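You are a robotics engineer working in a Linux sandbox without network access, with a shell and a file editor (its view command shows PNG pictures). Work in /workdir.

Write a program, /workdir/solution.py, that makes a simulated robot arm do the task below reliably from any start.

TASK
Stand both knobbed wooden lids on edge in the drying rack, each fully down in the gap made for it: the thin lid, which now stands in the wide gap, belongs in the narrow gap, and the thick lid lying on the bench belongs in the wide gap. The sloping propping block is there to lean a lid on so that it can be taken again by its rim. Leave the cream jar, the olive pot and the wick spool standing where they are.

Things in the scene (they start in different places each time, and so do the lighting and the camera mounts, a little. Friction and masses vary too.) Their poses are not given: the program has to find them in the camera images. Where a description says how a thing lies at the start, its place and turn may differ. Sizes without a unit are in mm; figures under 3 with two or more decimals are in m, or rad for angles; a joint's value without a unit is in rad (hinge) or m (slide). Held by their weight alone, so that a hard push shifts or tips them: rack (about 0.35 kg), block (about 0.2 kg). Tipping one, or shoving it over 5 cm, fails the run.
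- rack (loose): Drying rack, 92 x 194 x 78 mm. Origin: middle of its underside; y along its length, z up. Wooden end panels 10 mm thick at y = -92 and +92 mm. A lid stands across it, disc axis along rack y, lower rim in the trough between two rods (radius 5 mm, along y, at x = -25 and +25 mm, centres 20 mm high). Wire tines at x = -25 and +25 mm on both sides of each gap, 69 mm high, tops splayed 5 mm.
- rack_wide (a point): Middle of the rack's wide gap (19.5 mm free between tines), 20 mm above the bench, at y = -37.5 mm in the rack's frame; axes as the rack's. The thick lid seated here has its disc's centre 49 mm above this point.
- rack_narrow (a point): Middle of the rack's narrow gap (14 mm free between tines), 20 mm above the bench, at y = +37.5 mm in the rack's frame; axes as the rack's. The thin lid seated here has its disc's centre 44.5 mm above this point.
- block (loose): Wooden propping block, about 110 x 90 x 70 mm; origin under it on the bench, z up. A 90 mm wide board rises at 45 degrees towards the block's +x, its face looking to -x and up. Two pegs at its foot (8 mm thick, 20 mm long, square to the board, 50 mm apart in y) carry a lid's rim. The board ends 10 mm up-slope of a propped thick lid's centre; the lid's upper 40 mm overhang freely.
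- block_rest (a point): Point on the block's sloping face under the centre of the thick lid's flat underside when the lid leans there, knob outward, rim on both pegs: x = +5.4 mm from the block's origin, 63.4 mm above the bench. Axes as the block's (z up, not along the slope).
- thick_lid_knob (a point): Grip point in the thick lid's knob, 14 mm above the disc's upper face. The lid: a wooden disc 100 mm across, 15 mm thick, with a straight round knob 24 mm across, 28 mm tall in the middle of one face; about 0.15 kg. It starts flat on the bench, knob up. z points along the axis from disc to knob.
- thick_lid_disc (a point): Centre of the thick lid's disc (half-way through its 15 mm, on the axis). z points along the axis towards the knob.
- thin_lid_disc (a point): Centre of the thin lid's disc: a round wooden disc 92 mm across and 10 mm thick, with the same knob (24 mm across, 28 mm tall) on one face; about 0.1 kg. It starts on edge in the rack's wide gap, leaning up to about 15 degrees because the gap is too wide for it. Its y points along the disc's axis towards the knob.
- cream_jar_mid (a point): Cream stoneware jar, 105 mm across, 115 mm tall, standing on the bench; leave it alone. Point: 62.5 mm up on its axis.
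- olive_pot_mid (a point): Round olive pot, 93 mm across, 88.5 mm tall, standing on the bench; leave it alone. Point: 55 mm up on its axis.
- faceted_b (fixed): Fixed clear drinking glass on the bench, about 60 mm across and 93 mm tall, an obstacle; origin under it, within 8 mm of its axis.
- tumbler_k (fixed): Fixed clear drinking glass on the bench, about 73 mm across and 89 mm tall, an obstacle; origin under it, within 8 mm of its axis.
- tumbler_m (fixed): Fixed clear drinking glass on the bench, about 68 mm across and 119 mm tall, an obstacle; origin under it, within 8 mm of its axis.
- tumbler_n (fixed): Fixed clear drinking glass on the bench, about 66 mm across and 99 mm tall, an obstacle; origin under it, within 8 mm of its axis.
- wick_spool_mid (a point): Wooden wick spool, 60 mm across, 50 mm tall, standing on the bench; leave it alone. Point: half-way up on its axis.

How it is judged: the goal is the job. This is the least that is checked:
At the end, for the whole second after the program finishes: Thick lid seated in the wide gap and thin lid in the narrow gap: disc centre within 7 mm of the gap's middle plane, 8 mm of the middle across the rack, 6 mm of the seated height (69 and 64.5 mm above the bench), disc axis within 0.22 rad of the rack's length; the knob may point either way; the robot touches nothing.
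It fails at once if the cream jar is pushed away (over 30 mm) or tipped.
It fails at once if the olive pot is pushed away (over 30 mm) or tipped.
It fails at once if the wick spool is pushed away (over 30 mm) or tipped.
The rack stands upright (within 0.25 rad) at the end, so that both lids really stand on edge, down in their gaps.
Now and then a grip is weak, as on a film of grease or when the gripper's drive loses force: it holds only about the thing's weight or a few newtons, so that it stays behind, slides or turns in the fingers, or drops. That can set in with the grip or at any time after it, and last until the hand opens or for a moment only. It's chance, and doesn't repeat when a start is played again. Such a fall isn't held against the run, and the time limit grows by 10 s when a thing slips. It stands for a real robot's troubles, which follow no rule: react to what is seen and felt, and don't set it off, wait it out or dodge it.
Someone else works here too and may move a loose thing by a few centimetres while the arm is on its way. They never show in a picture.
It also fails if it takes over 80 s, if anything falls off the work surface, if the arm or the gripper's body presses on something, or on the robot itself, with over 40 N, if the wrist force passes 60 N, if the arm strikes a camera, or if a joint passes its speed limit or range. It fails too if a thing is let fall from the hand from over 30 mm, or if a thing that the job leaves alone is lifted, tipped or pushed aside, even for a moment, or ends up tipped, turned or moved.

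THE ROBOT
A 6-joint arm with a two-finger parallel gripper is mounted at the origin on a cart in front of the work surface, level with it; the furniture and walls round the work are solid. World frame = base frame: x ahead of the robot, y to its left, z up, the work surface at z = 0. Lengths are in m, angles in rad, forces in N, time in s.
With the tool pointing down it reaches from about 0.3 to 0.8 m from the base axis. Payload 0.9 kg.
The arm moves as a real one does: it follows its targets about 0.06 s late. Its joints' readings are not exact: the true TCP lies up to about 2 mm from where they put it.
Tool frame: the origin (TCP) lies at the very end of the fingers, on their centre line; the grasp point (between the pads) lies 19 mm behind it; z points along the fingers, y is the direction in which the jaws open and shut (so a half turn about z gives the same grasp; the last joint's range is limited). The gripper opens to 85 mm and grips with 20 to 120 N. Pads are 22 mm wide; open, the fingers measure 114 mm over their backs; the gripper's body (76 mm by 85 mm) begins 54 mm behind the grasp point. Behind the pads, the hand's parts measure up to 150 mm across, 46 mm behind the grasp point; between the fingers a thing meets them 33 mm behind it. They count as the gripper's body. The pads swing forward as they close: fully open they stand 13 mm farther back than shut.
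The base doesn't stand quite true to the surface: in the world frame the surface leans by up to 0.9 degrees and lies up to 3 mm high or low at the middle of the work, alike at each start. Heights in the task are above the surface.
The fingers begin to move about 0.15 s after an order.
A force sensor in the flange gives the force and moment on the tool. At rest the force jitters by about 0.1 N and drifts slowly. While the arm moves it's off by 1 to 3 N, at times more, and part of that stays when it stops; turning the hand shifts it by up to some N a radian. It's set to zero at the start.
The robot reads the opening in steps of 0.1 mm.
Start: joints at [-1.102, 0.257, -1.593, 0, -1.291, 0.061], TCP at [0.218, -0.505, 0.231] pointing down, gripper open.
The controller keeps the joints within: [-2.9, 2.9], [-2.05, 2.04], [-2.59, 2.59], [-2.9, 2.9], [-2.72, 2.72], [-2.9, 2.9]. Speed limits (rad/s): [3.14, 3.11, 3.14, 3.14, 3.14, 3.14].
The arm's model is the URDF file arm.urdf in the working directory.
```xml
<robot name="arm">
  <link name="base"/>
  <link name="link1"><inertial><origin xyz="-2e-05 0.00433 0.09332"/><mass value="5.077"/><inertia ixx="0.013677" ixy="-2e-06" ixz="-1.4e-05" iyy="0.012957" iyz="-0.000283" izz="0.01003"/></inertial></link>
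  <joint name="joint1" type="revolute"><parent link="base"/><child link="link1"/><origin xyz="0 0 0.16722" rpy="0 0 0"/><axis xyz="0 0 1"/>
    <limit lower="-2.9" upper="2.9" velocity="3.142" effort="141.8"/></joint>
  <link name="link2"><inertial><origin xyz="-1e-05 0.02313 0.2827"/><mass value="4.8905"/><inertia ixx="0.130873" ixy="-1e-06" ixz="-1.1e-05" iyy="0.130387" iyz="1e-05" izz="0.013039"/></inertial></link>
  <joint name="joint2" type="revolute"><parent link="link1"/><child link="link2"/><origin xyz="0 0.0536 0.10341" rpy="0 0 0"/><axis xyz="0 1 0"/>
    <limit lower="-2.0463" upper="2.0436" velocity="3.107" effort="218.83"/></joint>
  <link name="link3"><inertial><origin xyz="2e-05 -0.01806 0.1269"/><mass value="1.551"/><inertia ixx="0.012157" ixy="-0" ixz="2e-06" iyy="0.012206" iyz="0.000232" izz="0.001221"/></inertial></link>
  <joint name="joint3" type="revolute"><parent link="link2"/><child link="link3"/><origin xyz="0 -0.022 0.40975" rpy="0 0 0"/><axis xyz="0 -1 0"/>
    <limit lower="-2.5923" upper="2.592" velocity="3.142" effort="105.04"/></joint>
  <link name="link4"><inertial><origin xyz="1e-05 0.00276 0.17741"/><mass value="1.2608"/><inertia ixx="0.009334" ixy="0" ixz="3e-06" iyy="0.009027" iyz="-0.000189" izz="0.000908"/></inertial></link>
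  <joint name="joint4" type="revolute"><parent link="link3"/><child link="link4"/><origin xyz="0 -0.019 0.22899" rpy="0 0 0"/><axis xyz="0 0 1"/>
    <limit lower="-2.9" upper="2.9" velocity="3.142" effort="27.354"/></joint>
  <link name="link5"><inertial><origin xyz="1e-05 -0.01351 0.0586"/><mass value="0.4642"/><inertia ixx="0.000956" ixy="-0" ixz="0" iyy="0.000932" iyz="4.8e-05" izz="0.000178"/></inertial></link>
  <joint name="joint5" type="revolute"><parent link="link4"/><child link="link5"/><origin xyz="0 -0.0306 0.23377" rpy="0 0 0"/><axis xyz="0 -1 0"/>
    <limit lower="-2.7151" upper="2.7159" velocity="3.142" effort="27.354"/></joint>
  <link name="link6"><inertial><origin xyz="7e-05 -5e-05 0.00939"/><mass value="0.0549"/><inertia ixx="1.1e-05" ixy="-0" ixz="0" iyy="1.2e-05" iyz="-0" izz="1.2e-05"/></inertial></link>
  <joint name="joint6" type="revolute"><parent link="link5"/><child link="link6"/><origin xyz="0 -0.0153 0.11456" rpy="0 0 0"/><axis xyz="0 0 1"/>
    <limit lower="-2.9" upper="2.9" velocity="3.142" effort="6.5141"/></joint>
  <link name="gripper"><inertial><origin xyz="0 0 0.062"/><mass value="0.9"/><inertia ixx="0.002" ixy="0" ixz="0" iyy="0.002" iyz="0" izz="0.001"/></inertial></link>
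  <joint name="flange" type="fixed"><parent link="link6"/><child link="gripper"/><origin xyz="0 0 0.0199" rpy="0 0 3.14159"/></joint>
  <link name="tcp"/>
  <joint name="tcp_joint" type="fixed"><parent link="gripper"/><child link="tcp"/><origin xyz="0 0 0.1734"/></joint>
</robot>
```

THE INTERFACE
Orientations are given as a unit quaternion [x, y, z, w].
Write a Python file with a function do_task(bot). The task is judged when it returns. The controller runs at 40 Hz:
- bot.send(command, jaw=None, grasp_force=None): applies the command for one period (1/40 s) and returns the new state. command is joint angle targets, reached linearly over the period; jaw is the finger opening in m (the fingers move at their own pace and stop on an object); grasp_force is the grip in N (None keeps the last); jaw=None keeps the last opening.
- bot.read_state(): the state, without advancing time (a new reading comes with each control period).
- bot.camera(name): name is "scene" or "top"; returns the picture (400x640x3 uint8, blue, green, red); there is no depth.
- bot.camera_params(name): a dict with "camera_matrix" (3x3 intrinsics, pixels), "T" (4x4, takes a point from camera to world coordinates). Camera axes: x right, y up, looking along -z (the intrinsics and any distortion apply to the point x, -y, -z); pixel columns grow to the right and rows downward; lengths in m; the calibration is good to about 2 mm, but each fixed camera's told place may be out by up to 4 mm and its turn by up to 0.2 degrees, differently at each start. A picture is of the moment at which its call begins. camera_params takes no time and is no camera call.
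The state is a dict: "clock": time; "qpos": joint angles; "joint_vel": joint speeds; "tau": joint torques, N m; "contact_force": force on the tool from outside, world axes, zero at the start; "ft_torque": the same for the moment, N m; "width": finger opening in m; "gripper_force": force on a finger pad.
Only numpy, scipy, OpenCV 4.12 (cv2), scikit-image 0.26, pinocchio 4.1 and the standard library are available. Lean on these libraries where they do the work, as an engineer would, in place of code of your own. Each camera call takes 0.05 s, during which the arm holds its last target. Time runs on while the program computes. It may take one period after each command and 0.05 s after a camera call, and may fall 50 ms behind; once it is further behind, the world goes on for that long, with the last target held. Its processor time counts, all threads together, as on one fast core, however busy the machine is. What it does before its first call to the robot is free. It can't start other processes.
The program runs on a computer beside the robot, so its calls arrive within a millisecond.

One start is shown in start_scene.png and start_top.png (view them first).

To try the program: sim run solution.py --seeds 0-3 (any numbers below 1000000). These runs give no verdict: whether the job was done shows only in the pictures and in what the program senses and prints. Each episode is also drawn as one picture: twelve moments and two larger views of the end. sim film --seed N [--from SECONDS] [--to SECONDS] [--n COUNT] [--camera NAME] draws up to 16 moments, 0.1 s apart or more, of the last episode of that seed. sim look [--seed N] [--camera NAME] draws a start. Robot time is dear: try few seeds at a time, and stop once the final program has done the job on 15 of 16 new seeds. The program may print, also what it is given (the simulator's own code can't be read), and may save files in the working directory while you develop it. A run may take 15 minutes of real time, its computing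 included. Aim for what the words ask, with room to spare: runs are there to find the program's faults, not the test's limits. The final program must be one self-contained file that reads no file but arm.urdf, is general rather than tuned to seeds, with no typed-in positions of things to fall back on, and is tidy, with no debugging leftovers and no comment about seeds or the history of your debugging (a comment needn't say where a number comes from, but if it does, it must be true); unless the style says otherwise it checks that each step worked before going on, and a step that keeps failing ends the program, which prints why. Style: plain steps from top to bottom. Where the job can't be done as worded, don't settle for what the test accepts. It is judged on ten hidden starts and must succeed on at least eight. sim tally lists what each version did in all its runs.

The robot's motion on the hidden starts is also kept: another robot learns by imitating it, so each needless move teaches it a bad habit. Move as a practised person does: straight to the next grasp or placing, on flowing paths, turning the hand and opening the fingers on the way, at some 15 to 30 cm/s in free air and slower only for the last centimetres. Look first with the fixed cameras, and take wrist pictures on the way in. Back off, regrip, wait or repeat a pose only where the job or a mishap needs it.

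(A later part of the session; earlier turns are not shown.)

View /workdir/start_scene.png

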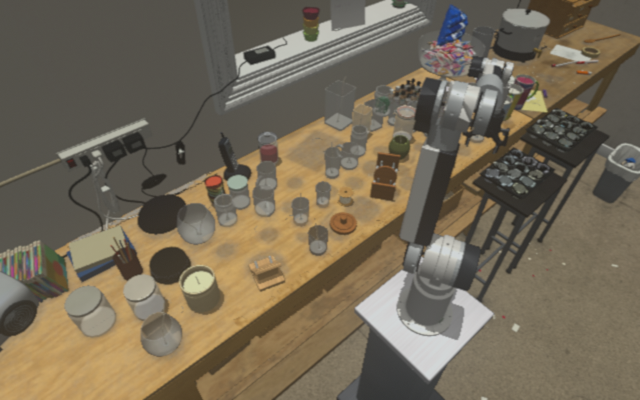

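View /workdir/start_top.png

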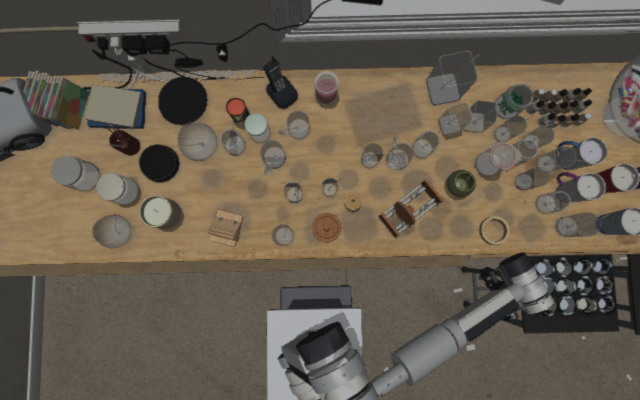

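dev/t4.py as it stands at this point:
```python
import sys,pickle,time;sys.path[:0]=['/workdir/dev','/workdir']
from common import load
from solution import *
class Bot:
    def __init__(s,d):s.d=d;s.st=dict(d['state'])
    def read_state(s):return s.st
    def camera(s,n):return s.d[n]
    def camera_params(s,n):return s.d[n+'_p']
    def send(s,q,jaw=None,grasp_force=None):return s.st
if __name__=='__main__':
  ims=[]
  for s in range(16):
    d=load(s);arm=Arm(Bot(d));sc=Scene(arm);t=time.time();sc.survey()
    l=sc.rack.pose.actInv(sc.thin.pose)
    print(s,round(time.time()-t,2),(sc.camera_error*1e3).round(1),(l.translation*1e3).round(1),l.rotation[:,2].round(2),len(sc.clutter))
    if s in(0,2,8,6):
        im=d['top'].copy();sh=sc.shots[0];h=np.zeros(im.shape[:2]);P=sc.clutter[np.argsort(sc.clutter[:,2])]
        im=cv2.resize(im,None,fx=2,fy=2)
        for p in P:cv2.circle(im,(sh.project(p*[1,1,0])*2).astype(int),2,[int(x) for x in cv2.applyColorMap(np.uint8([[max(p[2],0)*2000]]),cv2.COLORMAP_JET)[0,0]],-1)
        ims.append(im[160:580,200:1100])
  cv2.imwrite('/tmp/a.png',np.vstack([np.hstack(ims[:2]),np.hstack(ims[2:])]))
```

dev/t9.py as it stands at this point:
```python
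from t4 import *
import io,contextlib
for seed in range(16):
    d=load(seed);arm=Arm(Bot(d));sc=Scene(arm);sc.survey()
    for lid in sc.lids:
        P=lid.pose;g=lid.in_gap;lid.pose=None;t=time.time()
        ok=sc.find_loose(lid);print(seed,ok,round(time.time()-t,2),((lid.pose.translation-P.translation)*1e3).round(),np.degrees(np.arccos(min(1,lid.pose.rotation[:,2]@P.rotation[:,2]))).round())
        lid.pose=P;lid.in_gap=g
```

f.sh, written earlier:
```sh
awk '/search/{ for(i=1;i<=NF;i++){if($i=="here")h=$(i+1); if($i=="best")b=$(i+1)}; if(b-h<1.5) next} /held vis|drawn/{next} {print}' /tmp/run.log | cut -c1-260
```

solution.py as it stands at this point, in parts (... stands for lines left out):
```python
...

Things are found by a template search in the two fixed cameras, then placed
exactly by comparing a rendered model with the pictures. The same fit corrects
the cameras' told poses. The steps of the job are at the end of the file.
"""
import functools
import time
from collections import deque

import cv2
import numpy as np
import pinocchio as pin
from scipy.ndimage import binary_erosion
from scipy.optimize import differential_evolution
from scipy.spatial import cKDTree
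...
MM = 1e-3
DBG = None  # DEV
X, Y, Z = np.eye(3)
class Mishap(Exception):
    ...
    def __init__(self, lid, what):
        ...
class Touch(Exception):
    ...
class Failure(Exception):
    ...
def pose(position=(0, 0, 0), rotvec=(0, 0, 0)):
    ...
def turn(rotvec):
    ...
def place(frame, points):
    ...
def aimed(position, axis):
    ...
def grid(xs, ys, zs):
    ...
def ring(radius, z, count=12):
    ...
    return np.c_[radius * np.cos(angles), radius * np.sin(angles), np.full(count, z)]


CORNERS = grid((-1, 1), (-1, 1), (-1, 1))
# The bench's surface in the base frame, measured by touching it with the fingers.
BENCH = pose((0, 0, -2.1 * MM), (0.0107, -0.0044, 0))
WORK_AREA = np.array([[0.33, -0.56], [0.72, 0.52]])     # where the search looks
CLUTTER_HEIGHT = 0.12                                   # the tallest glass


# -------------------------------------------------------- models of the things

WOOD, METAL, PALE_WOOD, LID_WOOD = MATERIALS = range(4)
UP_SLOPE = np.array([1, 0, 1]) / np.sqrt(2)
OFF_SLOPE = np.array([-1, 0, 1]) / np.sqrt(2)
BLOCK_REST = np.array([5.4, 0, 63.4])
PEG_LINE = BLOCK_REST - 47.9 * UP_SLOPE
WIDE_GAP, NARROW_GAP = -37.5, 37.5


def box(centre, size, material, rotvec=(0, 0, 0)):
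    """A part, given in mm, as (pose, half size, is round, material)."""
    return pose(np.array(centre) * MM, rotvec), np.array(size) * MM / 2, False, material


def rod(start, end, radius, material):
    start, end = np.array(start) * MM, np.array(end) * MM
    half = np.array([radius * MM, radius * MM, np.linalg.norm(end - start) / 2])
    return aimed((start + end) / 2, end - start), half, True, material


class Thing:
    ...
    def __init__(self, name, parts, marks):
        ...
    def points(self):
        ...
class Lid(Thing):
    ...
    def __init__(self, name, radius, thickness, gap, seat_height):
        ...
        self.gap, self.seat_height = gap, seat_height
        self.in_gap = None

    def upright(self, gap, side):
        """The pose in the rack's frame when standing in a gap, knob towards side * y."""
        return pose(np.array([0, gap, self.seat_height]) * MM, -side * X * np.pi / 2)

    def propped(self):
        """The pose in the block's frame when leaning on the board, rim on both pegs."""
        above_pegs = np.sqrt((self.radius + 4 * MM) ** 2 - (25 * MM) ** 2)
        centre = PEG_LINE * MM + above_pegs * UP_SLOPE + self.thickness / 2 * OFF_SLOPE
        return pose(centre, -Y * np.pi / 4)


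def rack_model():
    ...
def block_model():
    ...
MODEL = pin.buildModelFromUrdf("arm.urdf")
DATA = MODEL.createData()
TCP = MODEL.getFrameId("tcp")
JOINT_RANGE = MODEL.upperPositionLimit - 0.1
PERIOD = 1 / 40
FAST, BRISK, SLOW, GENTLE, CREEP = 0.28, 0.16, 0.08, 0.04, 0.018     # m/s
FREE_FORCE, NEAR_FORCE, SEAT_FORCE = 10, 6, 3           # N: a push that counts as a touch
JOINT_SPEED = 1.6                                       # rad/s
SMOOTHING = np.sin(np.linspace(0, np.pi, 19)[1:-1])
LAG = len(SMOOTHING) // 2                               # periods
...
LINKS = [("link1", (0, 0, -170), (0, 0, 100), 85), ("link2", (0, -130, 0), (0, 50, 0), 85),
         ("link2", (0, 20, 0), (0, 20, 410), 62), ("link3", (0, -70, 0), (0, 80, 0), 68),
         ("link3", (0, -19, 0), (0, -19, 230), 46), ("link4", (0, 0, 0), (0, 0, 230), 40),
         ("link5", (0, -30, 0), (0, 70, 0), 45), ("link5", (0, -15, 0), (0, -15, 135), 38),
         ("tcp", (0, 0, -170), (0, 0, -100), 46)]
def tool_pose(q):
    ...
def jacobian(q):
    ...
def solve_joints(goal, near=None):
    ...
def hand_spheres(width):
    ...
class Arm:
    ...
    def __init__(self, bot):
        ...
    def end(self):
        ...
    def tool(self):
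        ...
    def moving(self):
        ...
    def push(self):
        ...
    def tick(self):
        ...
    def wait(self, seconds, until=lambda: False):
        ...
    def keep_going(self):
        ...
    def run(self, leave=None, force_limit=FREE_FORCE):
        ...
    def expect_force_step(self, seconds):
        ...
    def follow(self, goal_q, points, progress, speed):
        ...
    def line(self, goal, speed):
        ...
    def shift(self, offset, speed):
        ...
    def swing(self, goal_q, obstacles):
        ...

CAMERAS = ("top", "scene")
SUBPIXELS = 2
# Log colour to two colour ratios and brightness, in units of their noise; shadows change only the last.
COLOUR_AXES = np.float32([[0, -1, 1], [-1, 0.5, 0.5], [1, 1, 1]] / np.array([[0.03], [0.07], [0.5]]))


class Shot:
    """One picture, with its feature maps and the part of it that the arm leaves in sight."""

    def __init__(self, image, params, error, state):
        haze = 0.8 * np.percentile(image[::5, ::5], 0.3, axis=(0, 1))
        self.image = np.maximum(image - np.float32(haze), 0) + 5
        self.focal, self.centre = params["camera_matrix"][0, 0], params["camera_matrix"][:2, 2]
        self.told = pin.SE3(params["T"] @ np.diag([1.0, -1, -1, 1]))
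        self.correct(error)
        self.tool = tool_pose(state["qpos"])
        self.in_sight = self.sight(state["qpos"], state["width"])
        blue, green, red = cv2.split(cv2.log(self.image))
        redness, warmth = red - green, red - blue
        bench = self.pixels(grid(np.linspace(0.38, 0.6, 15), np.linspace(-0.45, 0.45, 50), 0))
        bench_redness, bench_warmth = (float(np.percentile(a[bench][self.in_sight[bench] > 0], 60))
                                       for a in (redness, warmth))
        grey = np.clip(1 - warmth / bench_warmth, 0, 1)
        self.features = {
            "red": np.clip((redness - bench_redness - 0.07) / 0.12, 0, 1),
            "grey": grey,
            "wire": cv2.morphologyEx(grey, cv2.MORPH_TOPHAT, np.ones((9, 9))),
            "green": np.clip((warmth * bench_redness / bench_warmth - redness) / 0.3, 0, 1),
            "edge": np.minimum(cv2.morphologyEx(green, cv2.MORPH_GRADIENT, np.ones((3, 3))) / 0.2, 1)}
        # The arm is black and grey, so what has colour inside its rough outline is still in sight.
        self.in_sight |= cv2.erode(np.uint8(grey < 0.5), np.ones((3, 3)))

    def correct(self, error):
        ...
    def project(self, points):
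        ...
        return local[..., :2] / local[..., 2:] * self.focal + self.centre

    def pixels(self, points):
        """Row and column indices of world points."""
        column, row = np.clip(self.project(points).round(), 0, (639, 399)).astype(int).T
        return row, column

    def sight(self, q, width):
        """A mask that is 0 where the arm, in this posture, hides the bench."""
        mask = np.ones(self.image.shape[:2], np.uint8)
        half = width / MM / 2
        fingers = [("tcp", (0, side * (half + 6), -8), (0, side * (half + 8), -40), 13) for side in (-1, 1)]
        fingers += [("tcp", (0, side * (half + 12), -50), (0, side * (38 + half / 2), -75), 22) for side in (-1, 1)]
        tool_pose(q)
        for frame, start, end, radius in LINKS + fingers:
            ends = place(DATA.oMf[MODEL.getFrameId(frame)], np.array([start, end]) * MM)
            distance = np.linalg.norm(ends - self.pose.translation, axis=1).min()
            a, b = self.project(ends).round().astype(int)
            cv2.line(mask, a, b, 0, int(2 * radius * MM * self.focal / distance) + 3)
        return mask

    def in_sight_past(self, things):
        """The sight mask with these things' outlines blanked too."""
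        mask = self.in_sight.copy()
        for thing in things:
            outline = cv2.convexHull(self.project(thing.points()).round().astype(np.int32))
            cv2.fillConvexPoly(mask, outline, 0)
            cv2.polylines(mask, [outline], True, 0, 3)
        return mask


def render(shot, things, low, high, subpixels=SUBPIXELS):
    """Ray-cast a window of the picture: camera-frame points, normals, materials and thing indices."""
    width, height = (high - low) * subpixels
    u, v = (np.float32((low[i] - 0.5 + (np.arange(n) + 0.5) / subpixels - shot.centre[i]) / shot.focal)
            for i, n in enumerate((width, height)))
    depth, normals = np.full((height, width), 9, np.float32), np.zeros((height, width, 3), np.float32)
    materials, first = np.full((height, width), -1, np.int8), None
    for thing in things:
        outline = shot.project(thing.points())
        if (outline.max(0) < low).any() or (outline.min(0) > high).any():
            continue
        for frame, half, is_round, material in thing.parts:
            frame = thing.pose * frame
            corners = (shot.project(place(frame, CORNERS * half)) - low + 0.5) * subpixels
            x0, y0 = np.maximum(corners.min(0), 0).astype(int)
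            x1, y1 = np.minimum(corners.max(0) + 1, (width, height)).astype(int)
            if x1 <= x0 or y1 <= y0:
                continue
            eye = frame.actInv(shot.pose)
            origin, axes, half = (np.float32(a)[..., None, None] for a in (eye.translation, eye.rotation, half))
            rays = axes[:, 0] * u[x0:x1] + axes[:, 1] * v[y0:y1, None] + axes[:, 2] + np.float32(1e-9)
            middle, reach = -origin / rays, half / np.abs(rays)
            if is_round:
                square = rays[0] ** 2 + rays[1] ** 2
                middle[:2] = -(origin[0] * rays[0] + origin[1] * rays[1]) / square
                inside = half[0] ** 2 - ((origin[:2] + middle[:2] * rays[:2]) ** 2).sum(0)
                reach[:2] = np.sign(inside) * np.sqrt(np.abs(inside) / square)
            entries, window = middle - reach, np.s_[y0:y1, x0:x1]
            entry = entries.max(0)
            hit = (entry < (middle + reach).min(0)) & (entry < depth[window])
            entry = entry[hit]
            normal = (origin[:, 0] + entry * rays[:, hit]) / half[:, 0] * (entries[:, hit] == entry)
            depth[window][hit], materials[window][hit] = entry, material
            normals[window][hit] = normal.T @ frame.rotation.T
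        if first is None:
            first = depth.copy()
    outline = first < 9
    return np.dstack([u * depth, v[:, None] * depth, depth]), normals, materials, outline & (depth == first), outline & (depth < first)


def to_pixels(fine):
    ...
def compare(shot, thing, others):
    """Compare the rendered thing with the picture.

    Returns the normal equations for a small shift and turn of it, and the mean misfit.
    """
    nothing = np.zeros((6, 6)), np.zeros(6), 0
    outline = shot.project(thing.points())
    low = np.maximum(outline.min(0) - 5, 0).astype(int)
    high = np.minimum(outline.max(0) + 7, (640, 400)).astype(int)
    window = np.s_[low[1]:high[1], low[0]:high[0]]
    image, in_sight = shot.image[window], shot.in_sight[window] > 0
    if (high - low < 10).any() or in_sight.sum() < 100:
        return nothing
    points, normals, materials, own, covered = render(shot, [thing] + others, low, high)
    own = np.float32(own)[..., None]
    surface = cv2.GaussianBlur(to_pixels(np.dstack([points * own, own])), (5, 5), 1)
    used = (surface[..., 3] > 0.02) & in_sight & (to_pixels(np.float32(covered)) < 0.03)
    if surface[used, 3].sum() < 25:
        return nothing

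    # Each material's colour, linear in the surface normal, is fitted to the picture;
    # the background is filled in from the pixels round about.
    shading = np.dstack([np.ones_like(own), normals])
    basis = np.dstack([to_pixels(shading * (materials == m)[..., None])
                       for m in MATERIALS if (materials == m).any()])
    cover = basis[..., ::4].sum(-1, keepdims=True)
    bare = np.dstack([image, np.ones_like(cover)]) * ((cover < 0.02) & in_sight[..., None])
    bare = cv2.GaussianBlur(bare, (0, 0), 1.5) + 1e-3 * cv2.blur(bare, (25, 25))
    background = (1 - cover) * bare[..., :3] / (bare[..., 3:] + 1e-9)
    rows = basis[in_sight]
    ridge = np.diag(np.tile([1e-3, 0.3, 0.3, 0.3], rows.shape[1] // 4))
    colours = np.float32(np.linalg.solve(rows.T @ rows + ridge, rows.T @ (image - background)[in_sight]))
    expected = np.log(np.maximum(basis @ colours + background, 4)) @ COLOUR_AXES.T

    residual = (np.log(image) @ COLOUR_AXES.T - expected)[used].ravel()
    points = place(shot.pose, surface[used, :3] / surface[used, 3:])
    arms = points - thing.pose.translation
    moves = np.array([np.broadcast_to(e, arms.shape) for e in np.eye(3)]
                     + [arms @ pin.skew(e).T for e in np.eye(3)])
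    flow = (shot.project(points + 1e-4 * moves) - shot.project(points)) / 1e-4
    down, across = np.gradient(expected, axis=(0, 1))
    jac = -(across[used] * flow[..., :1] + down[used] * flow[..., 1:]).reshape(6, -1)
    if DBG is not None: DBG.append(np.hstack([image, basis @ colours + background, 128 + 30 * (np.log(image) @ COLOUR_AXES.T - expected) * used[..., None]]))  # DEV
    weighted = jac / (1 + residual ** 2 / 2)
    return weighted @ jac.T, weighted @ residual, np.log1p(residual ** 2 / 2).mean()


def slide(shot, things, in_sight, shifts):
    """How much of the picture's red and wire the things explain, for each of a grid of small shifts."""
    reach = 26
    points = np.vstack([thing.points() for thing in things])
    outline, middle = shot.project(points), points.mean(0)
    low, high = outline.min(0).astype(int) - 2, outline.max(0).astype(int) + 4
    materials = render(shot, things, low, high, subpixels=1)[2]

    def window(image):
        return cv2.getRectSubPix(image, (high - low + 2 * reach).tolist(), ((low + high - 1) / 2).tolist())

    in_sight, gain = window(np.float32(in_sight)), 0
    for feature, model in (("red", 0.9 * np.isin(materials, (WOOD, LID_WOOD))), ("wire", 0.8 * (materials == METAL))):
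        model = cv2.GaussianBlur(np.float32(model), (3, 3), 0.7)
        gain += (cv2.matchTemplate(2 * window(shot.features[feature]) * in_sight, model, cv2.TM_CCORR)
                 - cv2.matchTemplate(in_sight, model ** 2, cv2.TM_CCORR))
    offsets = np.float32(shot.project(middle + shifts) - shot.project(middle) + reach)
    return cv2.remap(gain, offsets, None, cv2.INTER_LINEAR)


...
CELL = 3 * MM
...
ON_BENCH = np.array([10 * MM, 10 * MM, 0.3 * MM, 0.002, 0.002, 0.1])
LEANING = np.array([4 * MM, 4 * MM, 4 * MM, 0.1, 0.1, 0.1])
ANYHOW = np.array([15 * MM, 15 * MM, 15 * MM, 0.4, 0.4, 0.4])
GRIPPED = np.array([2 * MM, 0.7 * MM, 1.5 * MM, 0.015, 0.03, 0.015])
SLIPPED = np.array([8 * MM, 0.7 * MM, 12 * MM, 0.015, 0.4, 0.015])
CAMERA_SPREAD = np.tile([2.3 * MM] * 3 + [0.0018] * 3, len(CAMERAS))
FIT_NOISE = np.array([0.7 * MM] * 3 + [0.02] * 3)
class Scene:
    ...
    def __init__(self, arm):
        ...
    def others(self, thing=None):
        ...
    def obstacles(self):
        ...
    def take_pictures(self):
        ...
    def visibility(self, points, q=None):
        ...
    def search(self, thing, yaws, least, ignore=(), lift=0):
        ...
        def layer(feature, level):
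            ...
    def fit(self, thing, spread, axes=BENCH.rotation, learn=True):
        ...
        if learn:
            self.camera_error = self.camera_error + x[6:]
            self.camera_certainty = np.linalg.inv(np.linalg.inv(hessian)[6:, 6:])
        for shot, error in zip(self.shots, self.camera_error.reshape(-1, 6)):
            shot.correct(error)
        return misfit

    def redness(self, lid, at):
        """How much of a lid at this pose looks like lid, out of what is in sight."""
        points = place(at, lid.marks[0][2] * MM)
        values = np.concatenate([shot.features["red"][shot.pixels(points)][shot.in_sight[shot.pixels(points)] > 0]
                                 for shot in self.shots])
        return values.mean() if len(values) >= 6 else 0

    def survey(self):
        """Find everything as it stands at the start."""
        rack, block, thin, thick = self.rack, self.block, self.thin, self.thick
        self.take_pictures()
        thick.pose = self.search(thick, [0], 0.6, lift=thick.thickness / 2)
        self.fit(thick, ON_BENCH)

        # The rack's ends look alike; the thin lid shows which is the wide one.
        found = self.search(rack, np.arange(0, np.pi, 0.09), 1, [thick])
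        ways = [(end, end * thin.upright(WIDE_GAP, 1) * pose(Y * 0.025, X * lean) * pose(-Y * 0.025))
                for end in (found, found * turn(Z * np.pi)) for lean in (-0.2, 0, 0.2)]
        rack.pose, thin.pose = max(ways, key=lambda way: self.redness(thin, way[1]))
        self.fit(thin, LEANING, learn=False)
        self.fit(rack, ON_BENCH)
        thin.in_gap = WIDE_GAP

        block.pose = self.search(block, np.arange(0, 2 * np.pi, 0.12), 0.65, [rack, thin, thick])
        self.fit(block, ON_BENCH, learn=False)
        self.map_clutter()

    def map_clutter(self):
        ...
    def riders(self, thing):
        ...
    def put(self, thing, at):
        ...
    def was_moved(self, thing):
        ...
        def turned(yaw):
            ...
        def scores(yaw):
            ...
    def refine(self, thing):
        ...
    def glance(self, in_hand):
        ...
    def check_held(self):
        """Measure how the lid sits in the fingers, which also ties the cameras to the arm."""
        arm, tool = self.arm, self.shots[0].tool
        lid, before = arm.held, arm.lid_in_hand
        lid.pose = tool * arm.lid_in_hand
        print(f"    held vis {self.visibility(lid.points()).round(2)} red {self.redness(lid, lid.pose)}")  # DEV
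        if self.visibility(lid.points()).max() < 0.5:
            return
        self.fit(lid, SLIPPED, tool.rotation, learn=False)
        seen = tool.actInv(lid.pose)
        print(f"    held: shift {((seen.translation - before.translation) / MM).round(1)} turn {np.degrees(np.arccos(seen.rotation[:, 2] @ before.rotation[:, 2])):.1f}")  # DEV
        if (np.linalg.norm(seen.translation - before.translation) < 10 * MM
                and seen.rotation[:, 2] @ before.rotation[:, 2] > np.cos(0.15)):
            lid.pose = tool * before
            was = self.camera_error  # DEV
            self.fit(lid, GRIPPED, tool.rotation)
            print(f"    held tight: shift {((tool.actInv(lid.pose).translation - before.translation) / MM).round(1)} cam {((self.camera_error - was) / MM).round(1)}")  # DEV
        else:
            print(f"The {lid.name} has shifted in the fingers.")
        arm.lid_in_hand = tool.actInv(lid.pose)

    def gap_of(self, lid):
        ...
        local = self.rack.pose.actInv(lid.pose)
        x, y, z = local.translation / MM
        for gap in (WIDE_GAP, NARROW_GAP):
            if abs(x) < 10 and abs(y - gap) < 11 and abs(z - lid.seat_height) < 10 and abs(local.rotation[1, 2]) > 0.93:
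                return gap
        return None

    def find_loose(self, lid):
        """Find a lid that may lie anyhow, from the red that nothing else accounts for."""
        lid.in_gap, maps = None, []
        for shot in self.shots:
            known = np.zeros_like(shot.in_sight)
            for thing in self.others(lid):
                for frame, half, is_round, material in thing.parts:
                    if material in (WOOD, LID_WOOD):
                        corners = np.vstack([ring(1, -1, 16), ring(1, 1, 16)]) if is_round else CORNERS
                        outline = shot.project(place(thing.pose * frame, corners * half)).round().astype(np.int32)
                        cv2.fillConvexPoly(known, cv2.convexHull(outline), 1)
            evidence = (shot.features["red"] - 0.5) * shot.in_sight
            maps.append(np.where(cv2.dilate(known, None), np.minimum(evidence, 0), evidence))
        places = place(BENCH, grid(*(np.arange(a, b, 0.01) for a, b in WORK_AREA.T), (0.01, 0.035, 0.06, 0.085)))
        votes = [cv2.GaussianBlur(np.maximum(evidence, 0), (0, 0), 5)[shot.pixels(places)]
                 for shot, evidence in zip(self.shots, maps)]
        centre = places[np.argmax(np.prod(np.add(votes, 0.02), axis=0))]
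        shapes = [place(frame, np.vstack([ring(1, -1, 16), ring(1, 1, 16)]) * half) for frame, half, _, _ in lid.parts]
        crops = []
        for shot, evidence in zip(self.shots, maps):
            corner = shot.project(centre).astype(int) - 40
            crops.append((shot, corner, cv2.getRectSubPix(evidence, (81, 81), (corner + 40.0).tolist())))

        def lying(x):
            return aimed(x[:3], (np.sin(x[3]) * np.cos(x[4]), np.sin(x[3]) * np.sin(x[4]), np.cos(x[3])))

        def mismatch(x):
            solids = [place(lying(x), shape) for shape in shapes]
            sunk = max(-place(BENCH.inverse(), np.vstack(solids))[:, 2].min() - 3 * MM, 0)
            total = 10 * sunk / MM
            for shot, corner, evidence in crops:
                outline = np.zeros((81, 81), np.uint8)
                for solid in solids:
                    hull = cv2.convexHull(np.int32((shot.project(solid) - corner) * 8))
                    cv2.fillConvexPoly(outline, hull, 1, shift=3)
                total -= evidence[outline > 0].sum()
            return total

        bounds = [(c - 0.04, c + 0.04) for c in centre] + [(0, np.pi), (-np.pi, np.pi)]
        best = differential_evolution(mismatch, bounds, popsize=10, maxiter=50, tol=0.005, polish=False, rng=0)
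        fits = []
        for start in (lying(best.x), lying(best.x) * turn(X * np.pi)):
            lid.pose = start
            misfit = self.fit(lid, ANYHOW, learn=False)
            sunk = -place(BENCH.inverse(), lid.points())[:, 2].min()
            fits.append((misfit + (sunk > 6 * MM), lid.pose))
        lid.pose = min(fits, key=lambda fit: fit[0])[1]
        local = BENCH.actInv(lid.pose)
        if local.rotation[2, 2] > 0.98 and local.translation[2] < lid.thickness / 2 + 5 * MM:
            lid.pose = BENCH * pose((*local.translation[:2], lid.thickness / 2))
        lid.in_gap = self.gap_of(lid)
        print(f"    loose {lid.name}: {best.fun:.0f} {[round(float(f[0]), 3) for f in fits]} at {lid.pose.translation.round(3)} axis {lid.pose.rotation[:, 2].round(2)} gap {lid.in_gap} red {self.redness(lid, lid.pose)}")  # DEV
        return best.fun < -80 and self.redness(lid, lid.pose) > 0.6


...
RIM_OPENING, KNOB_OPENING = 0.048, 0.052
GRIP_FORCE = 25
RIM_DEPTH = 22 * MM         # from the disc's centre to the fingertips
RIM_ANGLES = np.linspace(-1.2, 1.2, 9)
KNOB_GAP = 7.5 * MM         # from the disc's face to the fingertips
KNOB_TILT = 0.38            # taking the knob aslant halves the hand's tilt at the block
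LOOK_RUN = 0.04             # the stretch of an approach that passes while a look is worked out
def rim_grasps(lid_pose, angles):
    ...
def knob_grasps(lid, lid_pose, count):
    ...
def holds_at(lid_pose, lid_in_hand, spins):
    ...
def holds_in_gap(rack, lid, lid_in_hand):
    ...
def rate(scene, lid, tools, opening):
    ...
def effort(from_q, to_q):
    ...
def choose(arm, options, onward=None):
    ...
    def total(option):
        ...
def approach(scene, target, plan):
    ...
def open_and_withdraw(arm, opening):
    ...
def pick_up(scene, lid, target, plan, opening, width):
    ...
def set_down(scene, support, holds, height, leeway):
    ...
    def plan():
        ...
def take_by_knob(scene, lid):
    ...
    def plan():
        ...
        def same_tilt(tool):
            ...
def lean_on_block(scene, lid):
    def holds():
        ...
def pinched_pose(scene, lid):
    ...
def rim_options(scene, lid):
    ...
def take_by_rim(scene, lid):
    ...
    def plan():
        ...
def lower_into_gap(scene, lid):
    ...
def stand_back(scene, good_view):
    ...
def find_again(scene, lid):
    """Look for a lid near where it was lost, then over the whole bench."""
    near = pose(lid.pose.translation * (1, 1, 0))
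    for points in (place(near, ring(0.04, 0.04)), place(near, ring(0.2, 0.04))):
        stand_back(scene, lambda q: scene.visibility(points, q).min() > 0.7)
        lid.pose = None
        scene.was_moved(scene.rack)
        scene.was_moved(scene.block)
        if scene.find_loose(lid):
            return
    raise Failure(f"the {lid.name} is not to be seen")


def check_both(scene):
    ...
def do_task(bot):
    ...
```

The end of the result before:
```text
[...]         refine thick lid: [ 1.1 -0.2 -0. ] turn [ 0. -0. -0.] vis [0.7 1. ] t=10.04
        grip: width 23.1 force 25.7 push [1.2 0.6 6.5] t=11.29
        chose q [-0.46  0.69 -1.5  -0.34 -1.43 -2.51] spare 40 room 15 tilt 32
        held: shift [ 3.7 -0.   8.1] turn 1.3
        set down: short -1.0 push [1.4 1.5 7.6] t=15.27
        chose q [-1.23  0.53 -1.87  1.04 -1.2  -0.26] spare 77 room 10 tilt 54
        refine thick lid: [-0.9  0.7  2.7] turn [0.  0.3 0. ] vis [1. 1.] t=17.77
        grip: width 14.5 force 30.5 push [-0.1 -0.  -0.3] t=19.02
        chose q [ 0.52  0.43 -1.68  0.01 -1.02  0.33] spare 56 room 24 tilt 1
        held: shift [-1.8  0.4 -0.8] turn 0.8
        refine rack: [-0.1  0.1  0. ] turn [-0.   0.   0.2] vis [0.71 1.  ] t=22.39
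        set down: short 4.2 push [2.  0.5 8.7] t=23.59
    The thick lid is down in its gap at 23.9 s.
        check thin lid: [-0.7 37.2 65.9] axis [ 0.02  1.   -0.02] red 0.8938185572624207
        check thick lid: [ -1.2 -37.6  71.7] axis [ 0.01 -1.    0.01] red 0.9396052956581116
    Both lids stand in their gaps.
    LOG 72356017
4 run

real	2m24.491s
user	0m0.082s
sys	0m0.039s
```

```bash
cd /workdir; cat > dev/t10.py <<'E'
from t4 import *
np.set_printoptions(suppress=True,linewidth=200,precision=2)
for seed in range(16):
    d=load(seed);arm=Arm(Bot(d));sc=Scene(arm);sc.survey();o=[]
    for sh in sc.shots:
        L=np.log(sh.image);r=L[...,2]-L[...,1];b=np.percentile(r[sh.pixels(grid(np.linspace(.38,.6,15),np.linspace(-.45,.45,50),0))],[60,90])
        o+=[b[1]-b[0]]+[np.percentile(r[sh.pixels(place(t.pose,P))],q)-b[0] for t,P,q in((sc.block,grid((-.055,-.01,0,.035),(-.03,0,.03),.03),75),(sc.thick,ring(.035,.007),50),(sc.thin,ring(.03,0),50))]
    print(seed,np.array(o))
E
OMP_NUM_THREADS=1 python3 dev/t10.py
```

```text
0 [0.05 0.06 0.21 0.2  0.17 0.07 0.25 0.25]
1 [0.04 0.03 0.24 0.24 0.04 0.03 0.29 0.29]
2 [0.03 0.03 0.19 0.19 0.19 0.03 0.22 0.22]
3 [0.03 0.02 0.2  0.19 0.05 0.02 0.22 0.24]
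4 [0.05 0.04 0.22 0.22 0.13 0.05 0.24 0.22]
5 [ 0.04 -0.    0.22  0.22  0.05  0.02  0.25  0.27]
6 [ 0.04 -0.    0.17  0.16  0.03  0.04  0.18  0.16]
7 [0.03 0.03 0.21 0.19 0.09 0.05 0.26 0.23]
8 [ 0.05  0.04  0.23  0.23  0.06 -0.    0.25  0.23]
9 [0.04 0.06 0.21 0.19 0.07 0.07 0.24 0.23]
10 [0.03 0.04 0.21 0.18 0.2  0.04 0.25 0.23]
11 [0.04 0.05 0.19 0.17 0.13 0.06 0.23 0.22]
12 [0.03 0.03 0.21 0.21 0.06 0.04 0.24 0.27]
13 [0.04 0.03 0.22 0.19 0.09 0.05 0.25 0.24]
14 [0.03 0.02 0.2  0.2  0.04 0.   0.22 0.19]
15 [0.04 0.02 0.23 0.21 0.12 0.02 0.25 0.27]
```

```bash
cd /workdir; python3 - <<'E'
s=open('solution.py').read()
def rep(a,b):
    global s
    assert a in s,a
    s=s.replace(a,b)
def between(a,b,new):
    global s
    i=s.index(a);j=s.index(b,i);s=s[:i]+new+s[j:]
rep("bench_redness - 0.07) / 0.12","bench_redness - 0.06) / 0.1")
rep('''    def propped(self):''','''    def leaning(self, gap, side):
        """The same pose, leaning back, upright and leaning forward."""
        return [self.upright(gap, side) * pose(side * Y * 0.025, X * lean) * pose(-side * Y * 0.025)
                for lean in (-0.2, 0, 0.2)]

    def propped(self):''')
rep('''        ways = [(end, end * thin.upright(WIDE_GAP, 1) * pose(Y * 0.025, X * lean) * pose(-Y * 0.025))
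                for end in (found, found * turn(Z * np.pi)) for lean in (-0.2, 0, 0.2)]
''','''        ways = [(end, end * stance) for end in (found, found * turn(Z * np.pi))
                for side in (1, -1) for stance in thin.leaning(WIDE_GAP, side)]
''')
rep('''        rack.pose, thin.pose = max(ways, key=lambda way: self.redness(thin, way[1]))
''','''        rack.pose = found
        evidence = self.spare_red(thin)
        rack.pose, thin.pose = max(ways, key=lambda way: self.support(thin, way[1], evidence, []))
''')
between("    def find_loose(self, lid):","\n\n# -----",'''    def spare_red(self, lid):
        """For each picture, the evidence for lid: above 0 where there is red that nothing else accounts for."""
        maps = []
        for shot in self.shots:
            known = np.zeros_like(shot.in_sight)
            for thing in self.others(lid):
                for part in thing.parts:
                    if part.material in (WOOD, LID_WOOD):
                        fill_hull(known, shot.project(place(thing.pose, part.hull())))
            evidence = (shot.features["red"] - 0.5) * shot.in_sight
            maps.append(np.where(cv2.dilate(known, None), np.minimum(evidence, 0), evidence))
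        return maps

    def support(self, lid, at, evidence, in_front):
        """The evidence summed over what would be seen of the lid at a pose."""
        lid.pose, total = at, 0
        for shot, values in zip(self.shots, evidence):
            low, high = shot.window(lid.points(), 1)
            total += values[low[1]:high[1], low[0]:high[0]][render(shot, [lid] + in_front, low, high, 1).own].sum()
        return total

    def best_outline(self, lid, evidence):
        """The free pose whose outline covers the most evidence, near the strongest patch of it."""
        places = place(BENCH, grid(*(np.arange(a, b, 0.01) for a, b in WORK_AREA.T), (0.01, 0.035, 0.06, 0.085)))
        votes = [cv2.GaussianBlur(np.maximum(values, 0), (0, 0), 5)[shot.pixels(places)] + 0.02
                 for shot, values in zip(self.shots, evidence)]
        centre = places[np.argmax(np.prod(votes, axis=0))]
        windows = [shot.window(centre[None], 40) for shot in self.shots]
        hulls = [part.hull() for part in lid.parts]

        def lying(x):
            return pose(x[:3], Z * x[3]) * turn(Y * x[4])

        def mismatch(x):
            solids = [place(lying(x), hull) for hull in hulls]
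            total = 10 * max(sunk(np.vstack(solids)) / MM - 3, 0)
            for shot, values, (low, high) in zip(self.shots, evidence, windows):
                outline = np.zeros((high - low)[::-1], np.uint8)
                for solid in solids:
                    fill_hull(outline, shot.project(solid) - low)
                total -= values[low[1]:high[1], low[0]:high[0]][outline > 0].sum()
            return total

        bounds = [(c - 0.04, c + 0.04) for c in centre] + [(-np.pi, np.pi), (0, np.pi)]
        return lying(differential_evolution(mismatch, bounds, popsize=8, maxiter=45, polish=False, rng=0).x)

    def find_lost(self, lid):
        """Find a lid that may be in a gap, on the block or lying anyhow. False if it is not to be seen."""
        evidence, others = self.spare_red(lid), self.others(lid)
        resting = [self.block.pose * lid.propped()]
        resting += [self.rack.pose * stance for gap in (WIDE_GAP, NARROW_GAP) for side in (1, -1)
                    for stance in lid.leaning(gap, side)]
        free = self.best_outline(lid, evidence)
        starts = [(max(resting, key=lambda at: self.support(lid, at, evidence, others)), LEANING / 2, 1.15),
                  (free, ANYHOW, 1), (free * turn(X * np.pi), ANYHOW, 1)]
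        found = []
        for lid.pose, spread, favour in starts:
            self.fit(lid, spread, learn=False)
            score = favour * self.support(lid, lid.pose, evidence, others) - 10 * max(sunk(lid.points()) / MM - 5, 0)
            found.append((score, lid.pose))
        score, lid.pose = max(found, key=lambda entry: entry[0])
        local = BENCH.actInv(lid.pose)
        if local.rotation[2, 2] > 0.98 and local.translation[2] < lid.thickness / 2 + 5 * MM:
            lid.pose = BENCH * pose((*local.translation[:2], lid.thickness / 2))
        lid.in_gap = self.gap_of(lid)
        print(f"    lost {lid.name}: {[round(float(f[0])) for f in found]} at {lid.pose.translation.round(3)} axis {lid.pose.rotation[:, 2].round(2)} gap {lid.in_gap} red {self.redness(lid):.2f}")  # DEV
        return score > 30 and self.redness(lid) > 0.6
''')
rep("scene.find_loose(lid)","scene.find_lost(lid)")
rep('''        lid.pose = None
''','''        lid.pose = lid.in_gap = None
''')
between("    def redness(self, lid, at)","    def survey",'''    def redness(self, lid):
        """How much of the lid looks like lid at its pose, out of what is in sight."""
        points = place(lid.pose, lid.marks[0][2] * MM)
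        values = np.concatenate([shot.features["red"][shot.pixels(points)][shot.in_sight[shot.pixels(points)] > 0]
                                 for shot in self.shots])
        return values.mean() if len(values) >= 6 else 0

''')
s=s.replace("redness(lid, lid.pose)","redness(lid)")
# parts as named tuples
rep('''def box(centre, size, material, rotvec=(0, 0, 0)):
    """A part, given in mm, as (pose, half size, is round, material)."""
    return pose(np.array(centre) * MM, rotvec), np.array(size) * MM / 2, False, material
''','''class Part(namedtuple("Part", "frame half is_round material")):
    """A box, or a cylinder along z, with its half sizes."""

    def hull(self):
        corners = np.vstack([ring(1, -1, 16), ring(1, 1, 16)]) if self.is_round else CORNERS
        return place(self.frame, corners * self.half)


def box(centre, size, material, rotvec=(0, 0, 0)):
    return Part(pose(np.array(centre) * MM, rotvec), np.array(size) * MM / 2, False, material)
''')
rep("    return aimed((start + end) / 2, end - start), half, True, material","    return Part(aimed((start + end) / 2, end - start), half, True, material)")
rep("from collections import deque","from collections import deque, namedtuple")
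rep('''# the tallest glass
''','''# the tallest glass


def sunk(points):
    """How far the lowest of the points lies below the bench."""
    return -place(BENCH.inverse(), points)[:, 2].min()
''')
rep('''class Shot:''','''def fill_hull(mask, outline, value=1):
    cv2.fillConvexPoly(mask, cv2.convexHull(np.int32(outline * 8)), value, shift=3)


class Shot:''')
rep('''    def sight(self, q, width):''','''    def window(self, points, margin):
        """The corners of the part of the picture round some world points."""
        outline = self.project(points)
        low = np.clip(outline.min(0) - margin, 0, (630, 390)).astype(int)
        return low, np.clip(outline.max(0) + margin + 2, low + 10, (640, 400)).astype(int)

    def sight(self, q, width):''')
between("        mask = self.in_sight.copy()","\n\ndef render",'''        hidden = np.zeros_like(self.in_sight)
        for thing in things:
            fill_hull(hidden, self.project(thing.points()))
        return self.in_sight & ~cv2.dilate(hidden, np.ones((5, 5)))


# Points are in the camera's frame; `own` and `covered` are the seen and the hidden parts of the first thing.
Rendering = namedtuple("Rendering", "points normals materials own covered")
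''')
rep('"""Ray-cast a window of the picture: camera-frame points, normals, materials and thing indices."""','"""Ray-cast the things into a window of the picture."""')
rep('''    return np.dstack([u * depth, v[:, None] * depth, depth]), normals, materials, outline & (depth == first), outline & (depth < first)''','''    points = np.dstack([u * depth, v[:, None] * depth, depth])
    return Rendering(points, normals, materials, (first < 9) & (depth == first), (first < 9) & (depth < first))''')
rep("    outline = first < 9\n","")
rep("        if (outline.max(0) < low).any() or (outline.min(0) > high).any():","        if first is not None and ((outline.max(0) < low).any() or (outline.min(0) > high).any()):")
rep('''    outline = shot.project(thing.points())
    low = np.maximum(outline.min(0) - 5, 0).astype(int)
    high = np.minimum(outline.max(0) + 7, (640, 400)).astype(int)
''','''    low, high = shot.window(thing.points(), 5)
''')
rep("if (high - low < 10).any() or in_sight.sum() < 100","if in_sight.sum() < 100")
rep('''    outline, middle = shot.project(points), points.mean(0)
    low, high = outline.min(0).astype(int) - 2, outline.max(0).astype(int) + 4
    materials = render(shot, things, low, high, subpixels=1)[2]
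''','''    middle, (low, high) = points.mean(0), shot.window(points, 2)
    materials = render(shot, things, low, high, subpixels=1).materials
''')
open('solution.py','w').write(s)
E
sed -i 's/find_loose/find_lost/' dev/t9.py; OMP_NUM_THREADS=1 python3 dev/t9.py | paste - - | cut -c1-230;  OMP_NUM_THREADS=1 python3 dev/t4.py | cut -c1-8,70-
```

```text
    lost thin lid: [321, 273, 283] at [ 0.471 -0.339  0.06 ] axis [ 0.09 -0.95 -0.29] gap -37.5 red 0.93	0 True 0.61 [-1. -1.  1.] 2.0
    lost thick lid: [-53, 498, 259] at [ 0.501 -0.162  0.006] axis [-0.   -0.01  1.  ] gap None red 1.00	0 True 0.56 [0. 0. 0.] 0.0
    lost thin lid: [181, 92, 174] at [0.548 0.372 0.068] axis [-0.31 -0.91 -0.27] gap -37.5 red 1.00	1 True 0.83 [ 1. -0. -1.] 0.0
    lost thick lid: [-96, 500, 244] at [ 0.535 -0.185  0.006] axis [-0.   -0.01  1.  ] gap None red 1.00	1 True 0.55 [ 1. -2. -0.] 0.0
    lost thin lid: [237, 214, 195] at [ 0.519 -0.324  0.06 ] axis [ 0.53 -0.82 -0.21] gap -37.5 red 1.00	2 True 0.61 [-0. -1.  0.] 1.0
    lost thick lid: [-44, 487, 252] at [ 0.505 -0.152  0.006] axis [-0.   -0.01  1.  ] gap None red 1.00	2 True 0.51 [0. 0. 0.] 0.0
    lost thin lid: [45, -1, -1] at [ 0.467 -0.411  0.059] axis [-0.48  0.86 -0.19] gap -37.5 red 0.92	3 True 0.8 [ 2. -3. -3.] 1.0
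    lost thick lid: [-58, 475, 214] at [ 0.439 -0.162  0.006] axis [-0.   -0.01  1.  ] gap None red 1.00	3 True 0.54 [-0.  1.  0.] 0.0
    lost thin lid: [307, 262, 209] at [0.464 0.31  0.066] axis [ 0.46 -0.85 -0.25] gap -37.5 red 0.94	4 True 0.65 [0. 0. 1.] 1.0
    lost thick lid: [-131, 526, 291] at [ 0.402 -0.163  0.005] axis [-0.   -0.01  1.  ] gap None red 1.00	4 True 0.5 [-0. -0. -0.] 0.0
    lost thin lid: [151, 141, 96] at [ 0.417 -0.423  0.06 ] axis [ 0.97  0.21 -0.15] gap -37.5 red 0.99	5 True 0.66 [ 2.  1. -0.] 1.0
    lost thick lid: [-49, 504, 272] at [ 0.443 -0.102  0.006] axis [-0.   -0.01  1.  ] gap None red 1.00	5 True 0.48 [-0.  0. -0.] 0.0
    lost thin lid: [37, 40, -43] at [ 0.447 -0.44   0.06 ] axis [ 0.71  0.69 -0.15] gap -37.5 red 0.84	6 True 0.77 [ 0. -0. -1.] 1.0
    lost thick lid: [-99, 452, 235] at [ 0.485 -0.197  0.005] axis [-0.   -0.01  1.  ] gap None red 1.00	6 True 0.51 [-0.  0.  0.] 0.0
    lost thin lid: [299, 265, 226] at [0.461 0.378 0.068] axis [ 0.97 -0.15 -0.19] gap -37.5 red 0.96	7 True 0.67 [1. 1. 0.] 1.0
    lost thick lid: [-102, 497, 257] at [ 0.449 -0.196  0.005] axis [-0.   -0.01  1.  ] gap None red 1.00	7 True 0.5 [-0.  0.  0.] 0.0
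    lost thin lid: [90, 86, 27] at [ 0.517 -0.36   0.061] axis [-0.95 -0.24 -0.21] gap -37.5 red 0.77	8 True 0.78 [ 2.  0. -1.] 1.0
    lost thick lid: [-102, 477, 266] at [ 0.509 -0.228  0.005] axis [-0.   -0.01  1.  ] gap None red 1.00	8 True 0.53 [-0.  0. -0.] 0.0
    lost thin lid: [102, 37, -34] at [ 0.513 -0.3    0.062] axis [-0.96 -0.17 -0.24] gap -37.5 red 0.86	9 True 0.81 [ 1.  1. -0.] 0.0
    lost thick lid: [-105, 487, 235] at [ 0.476 -0.159  0.006] axis [-0.   -0.01  1.  ] gap None red 1.00	9 True 0.45 [-0. -1.  0.] 0.0
    lost thin lid: [349, 294, 262] at [0.421 0.328 0.067] axis [ 0.77 -0.55 -0.31] gap -37.5 red 0.94	10 True 0.75 [-0. -0.  0.] 1.0
    lost thick lid: [-79, 497, 271] at [ 0.446 -0.242  0.005] axis [-0.   -0.01  1.  ] gap None red 1.00	10 True 0.55 [ 0. -0. -0.] 0.0
    lost thin lid: [180, 165, 112] at [0.51  0.251 0.067] axis [ 0.18 -0.97 -0.19] gap -37.5 red 0.92	11 True 0.64 [0. 0. 0.] 1.0
    lost thick lid: [-134, 518, 294] at [ 0.435 -0.14   0.006] axis [-0.   -0.01  1.  ] gap None red 1.00	11 True 0.51 [ 0. -1. -0.] 0.0
    lost thin lid: [276, 242, 210] at [0.511 0.278 0.067] axis [ 0.88 -0.42 -0.22] gap -37.5 red 0.97	12 True 0.73 [-0. -1. -0.] 1.0
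    lost thick lid: [-106, 506, 273] at [ 0.404 -0.115  0.006] axis [-0.   -0.01  1.  ] gap None red 1.00	12 True 0.63 [-0.  0. -0.] 0.0
    lost thin lid: [280, 247, 211] at [0.421 0.299 0.066] axis [ 0.98  0.08 -0.15] gap -37.5 red 0.97	13 True 0.57 [ 0. -0.  1.] 1.0
    lost thick lid: [-100, 532, 296] at [ 0.428 -0.055  0.007] axis [-0.   -0.01  1.  ] gap None red 1.00	13 True 0.56 [-0.  0.  0.] 0.0
    lost thin lid: [113, 101, -6] at [0.532 0.254 0.067] axis [-0.75 -0.64 -0.18] gap -37.5 red 0.98	14 True 0.87 [ 1.  1. -1.] 1.0
    lost thick lid: [-62, 499, 287] at [ 0.456 -0.232  0.005] axis [-0.   -0.01  1.  ] gap None red 1.00	14 True 0.7 [-0.  0. -0.] 0.0
    lost thin lid: [230, 197, 135] at [0.403 0.329 0.068] axis [ 0.28 -0.94 -0.19] gap -37.5 red 0.99	15 True 0.69 [ 1. -1. -2.] 0.0
    lost thick lid: [-162, 543, 302] at [ 0.422 -0.102  0.006] axis [-0.   -0.01  1.  ] gap None red 1.00	15 True 0.54 [ 1. -2. -0.] 0.0
0 0.56 [[ -0.7 -33.2  61.8] [ 0.03  0.96 -0.29] 12666
1 0.43 [[  1.2 -31.4  64.3] [-0.    0.97 -0.25] 12772
2 0.79 [[ -0.5 -33.   62.9] [ 0.02  0.98 -0.19] 13228
3 0.47 [[  0.2 -28.4  67.1] [-0.01  0.98 -0.19] 13168
4 0.49 [[  0.4 -32.   62.1] [ 0.    0.96 -0.26] 12575
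5 0.53 [[  0.  -34.6  64.8] [ 0.    0.99 -0.15] 12843
6 0.5 [  -1.1 -30.8  65.4] [-0.01  0.99 -0.17] 12649
7 0.41 [[  0.9 -33.3  63.6] [-0.01  0.98 -0.19] 12566
8 0.48 [[  0.4 -30.2  65.1] [ 0.01  0.98 -0.19] 13065
9 0.65 [[ -0.7 -31.7  64.9] [-0.01  0.97 -0.23] 13216
10 0.47  [ -0.4 -32.   63.4] [-0.    0.95 -0.32] 12348
11 0.41  [  0.4 -32.2  63.8] [-0.01  0.99 -0.17] 13450
12 0.47  [ -0.7 -32.2  64.2] [ 0.02  0.98 -0.22] 13491
13 0.44  [ -0.6 -32.6  62.4] [-0.01  0.99 -0.15] 12949
14 0.72  [ -0.  -30.5  65.8] [-0.01  0.99 -0.15] 12968
15 0.74  [  0.8 -32.9  66.7] [-0.01  0.98 -0.17] 12801
```

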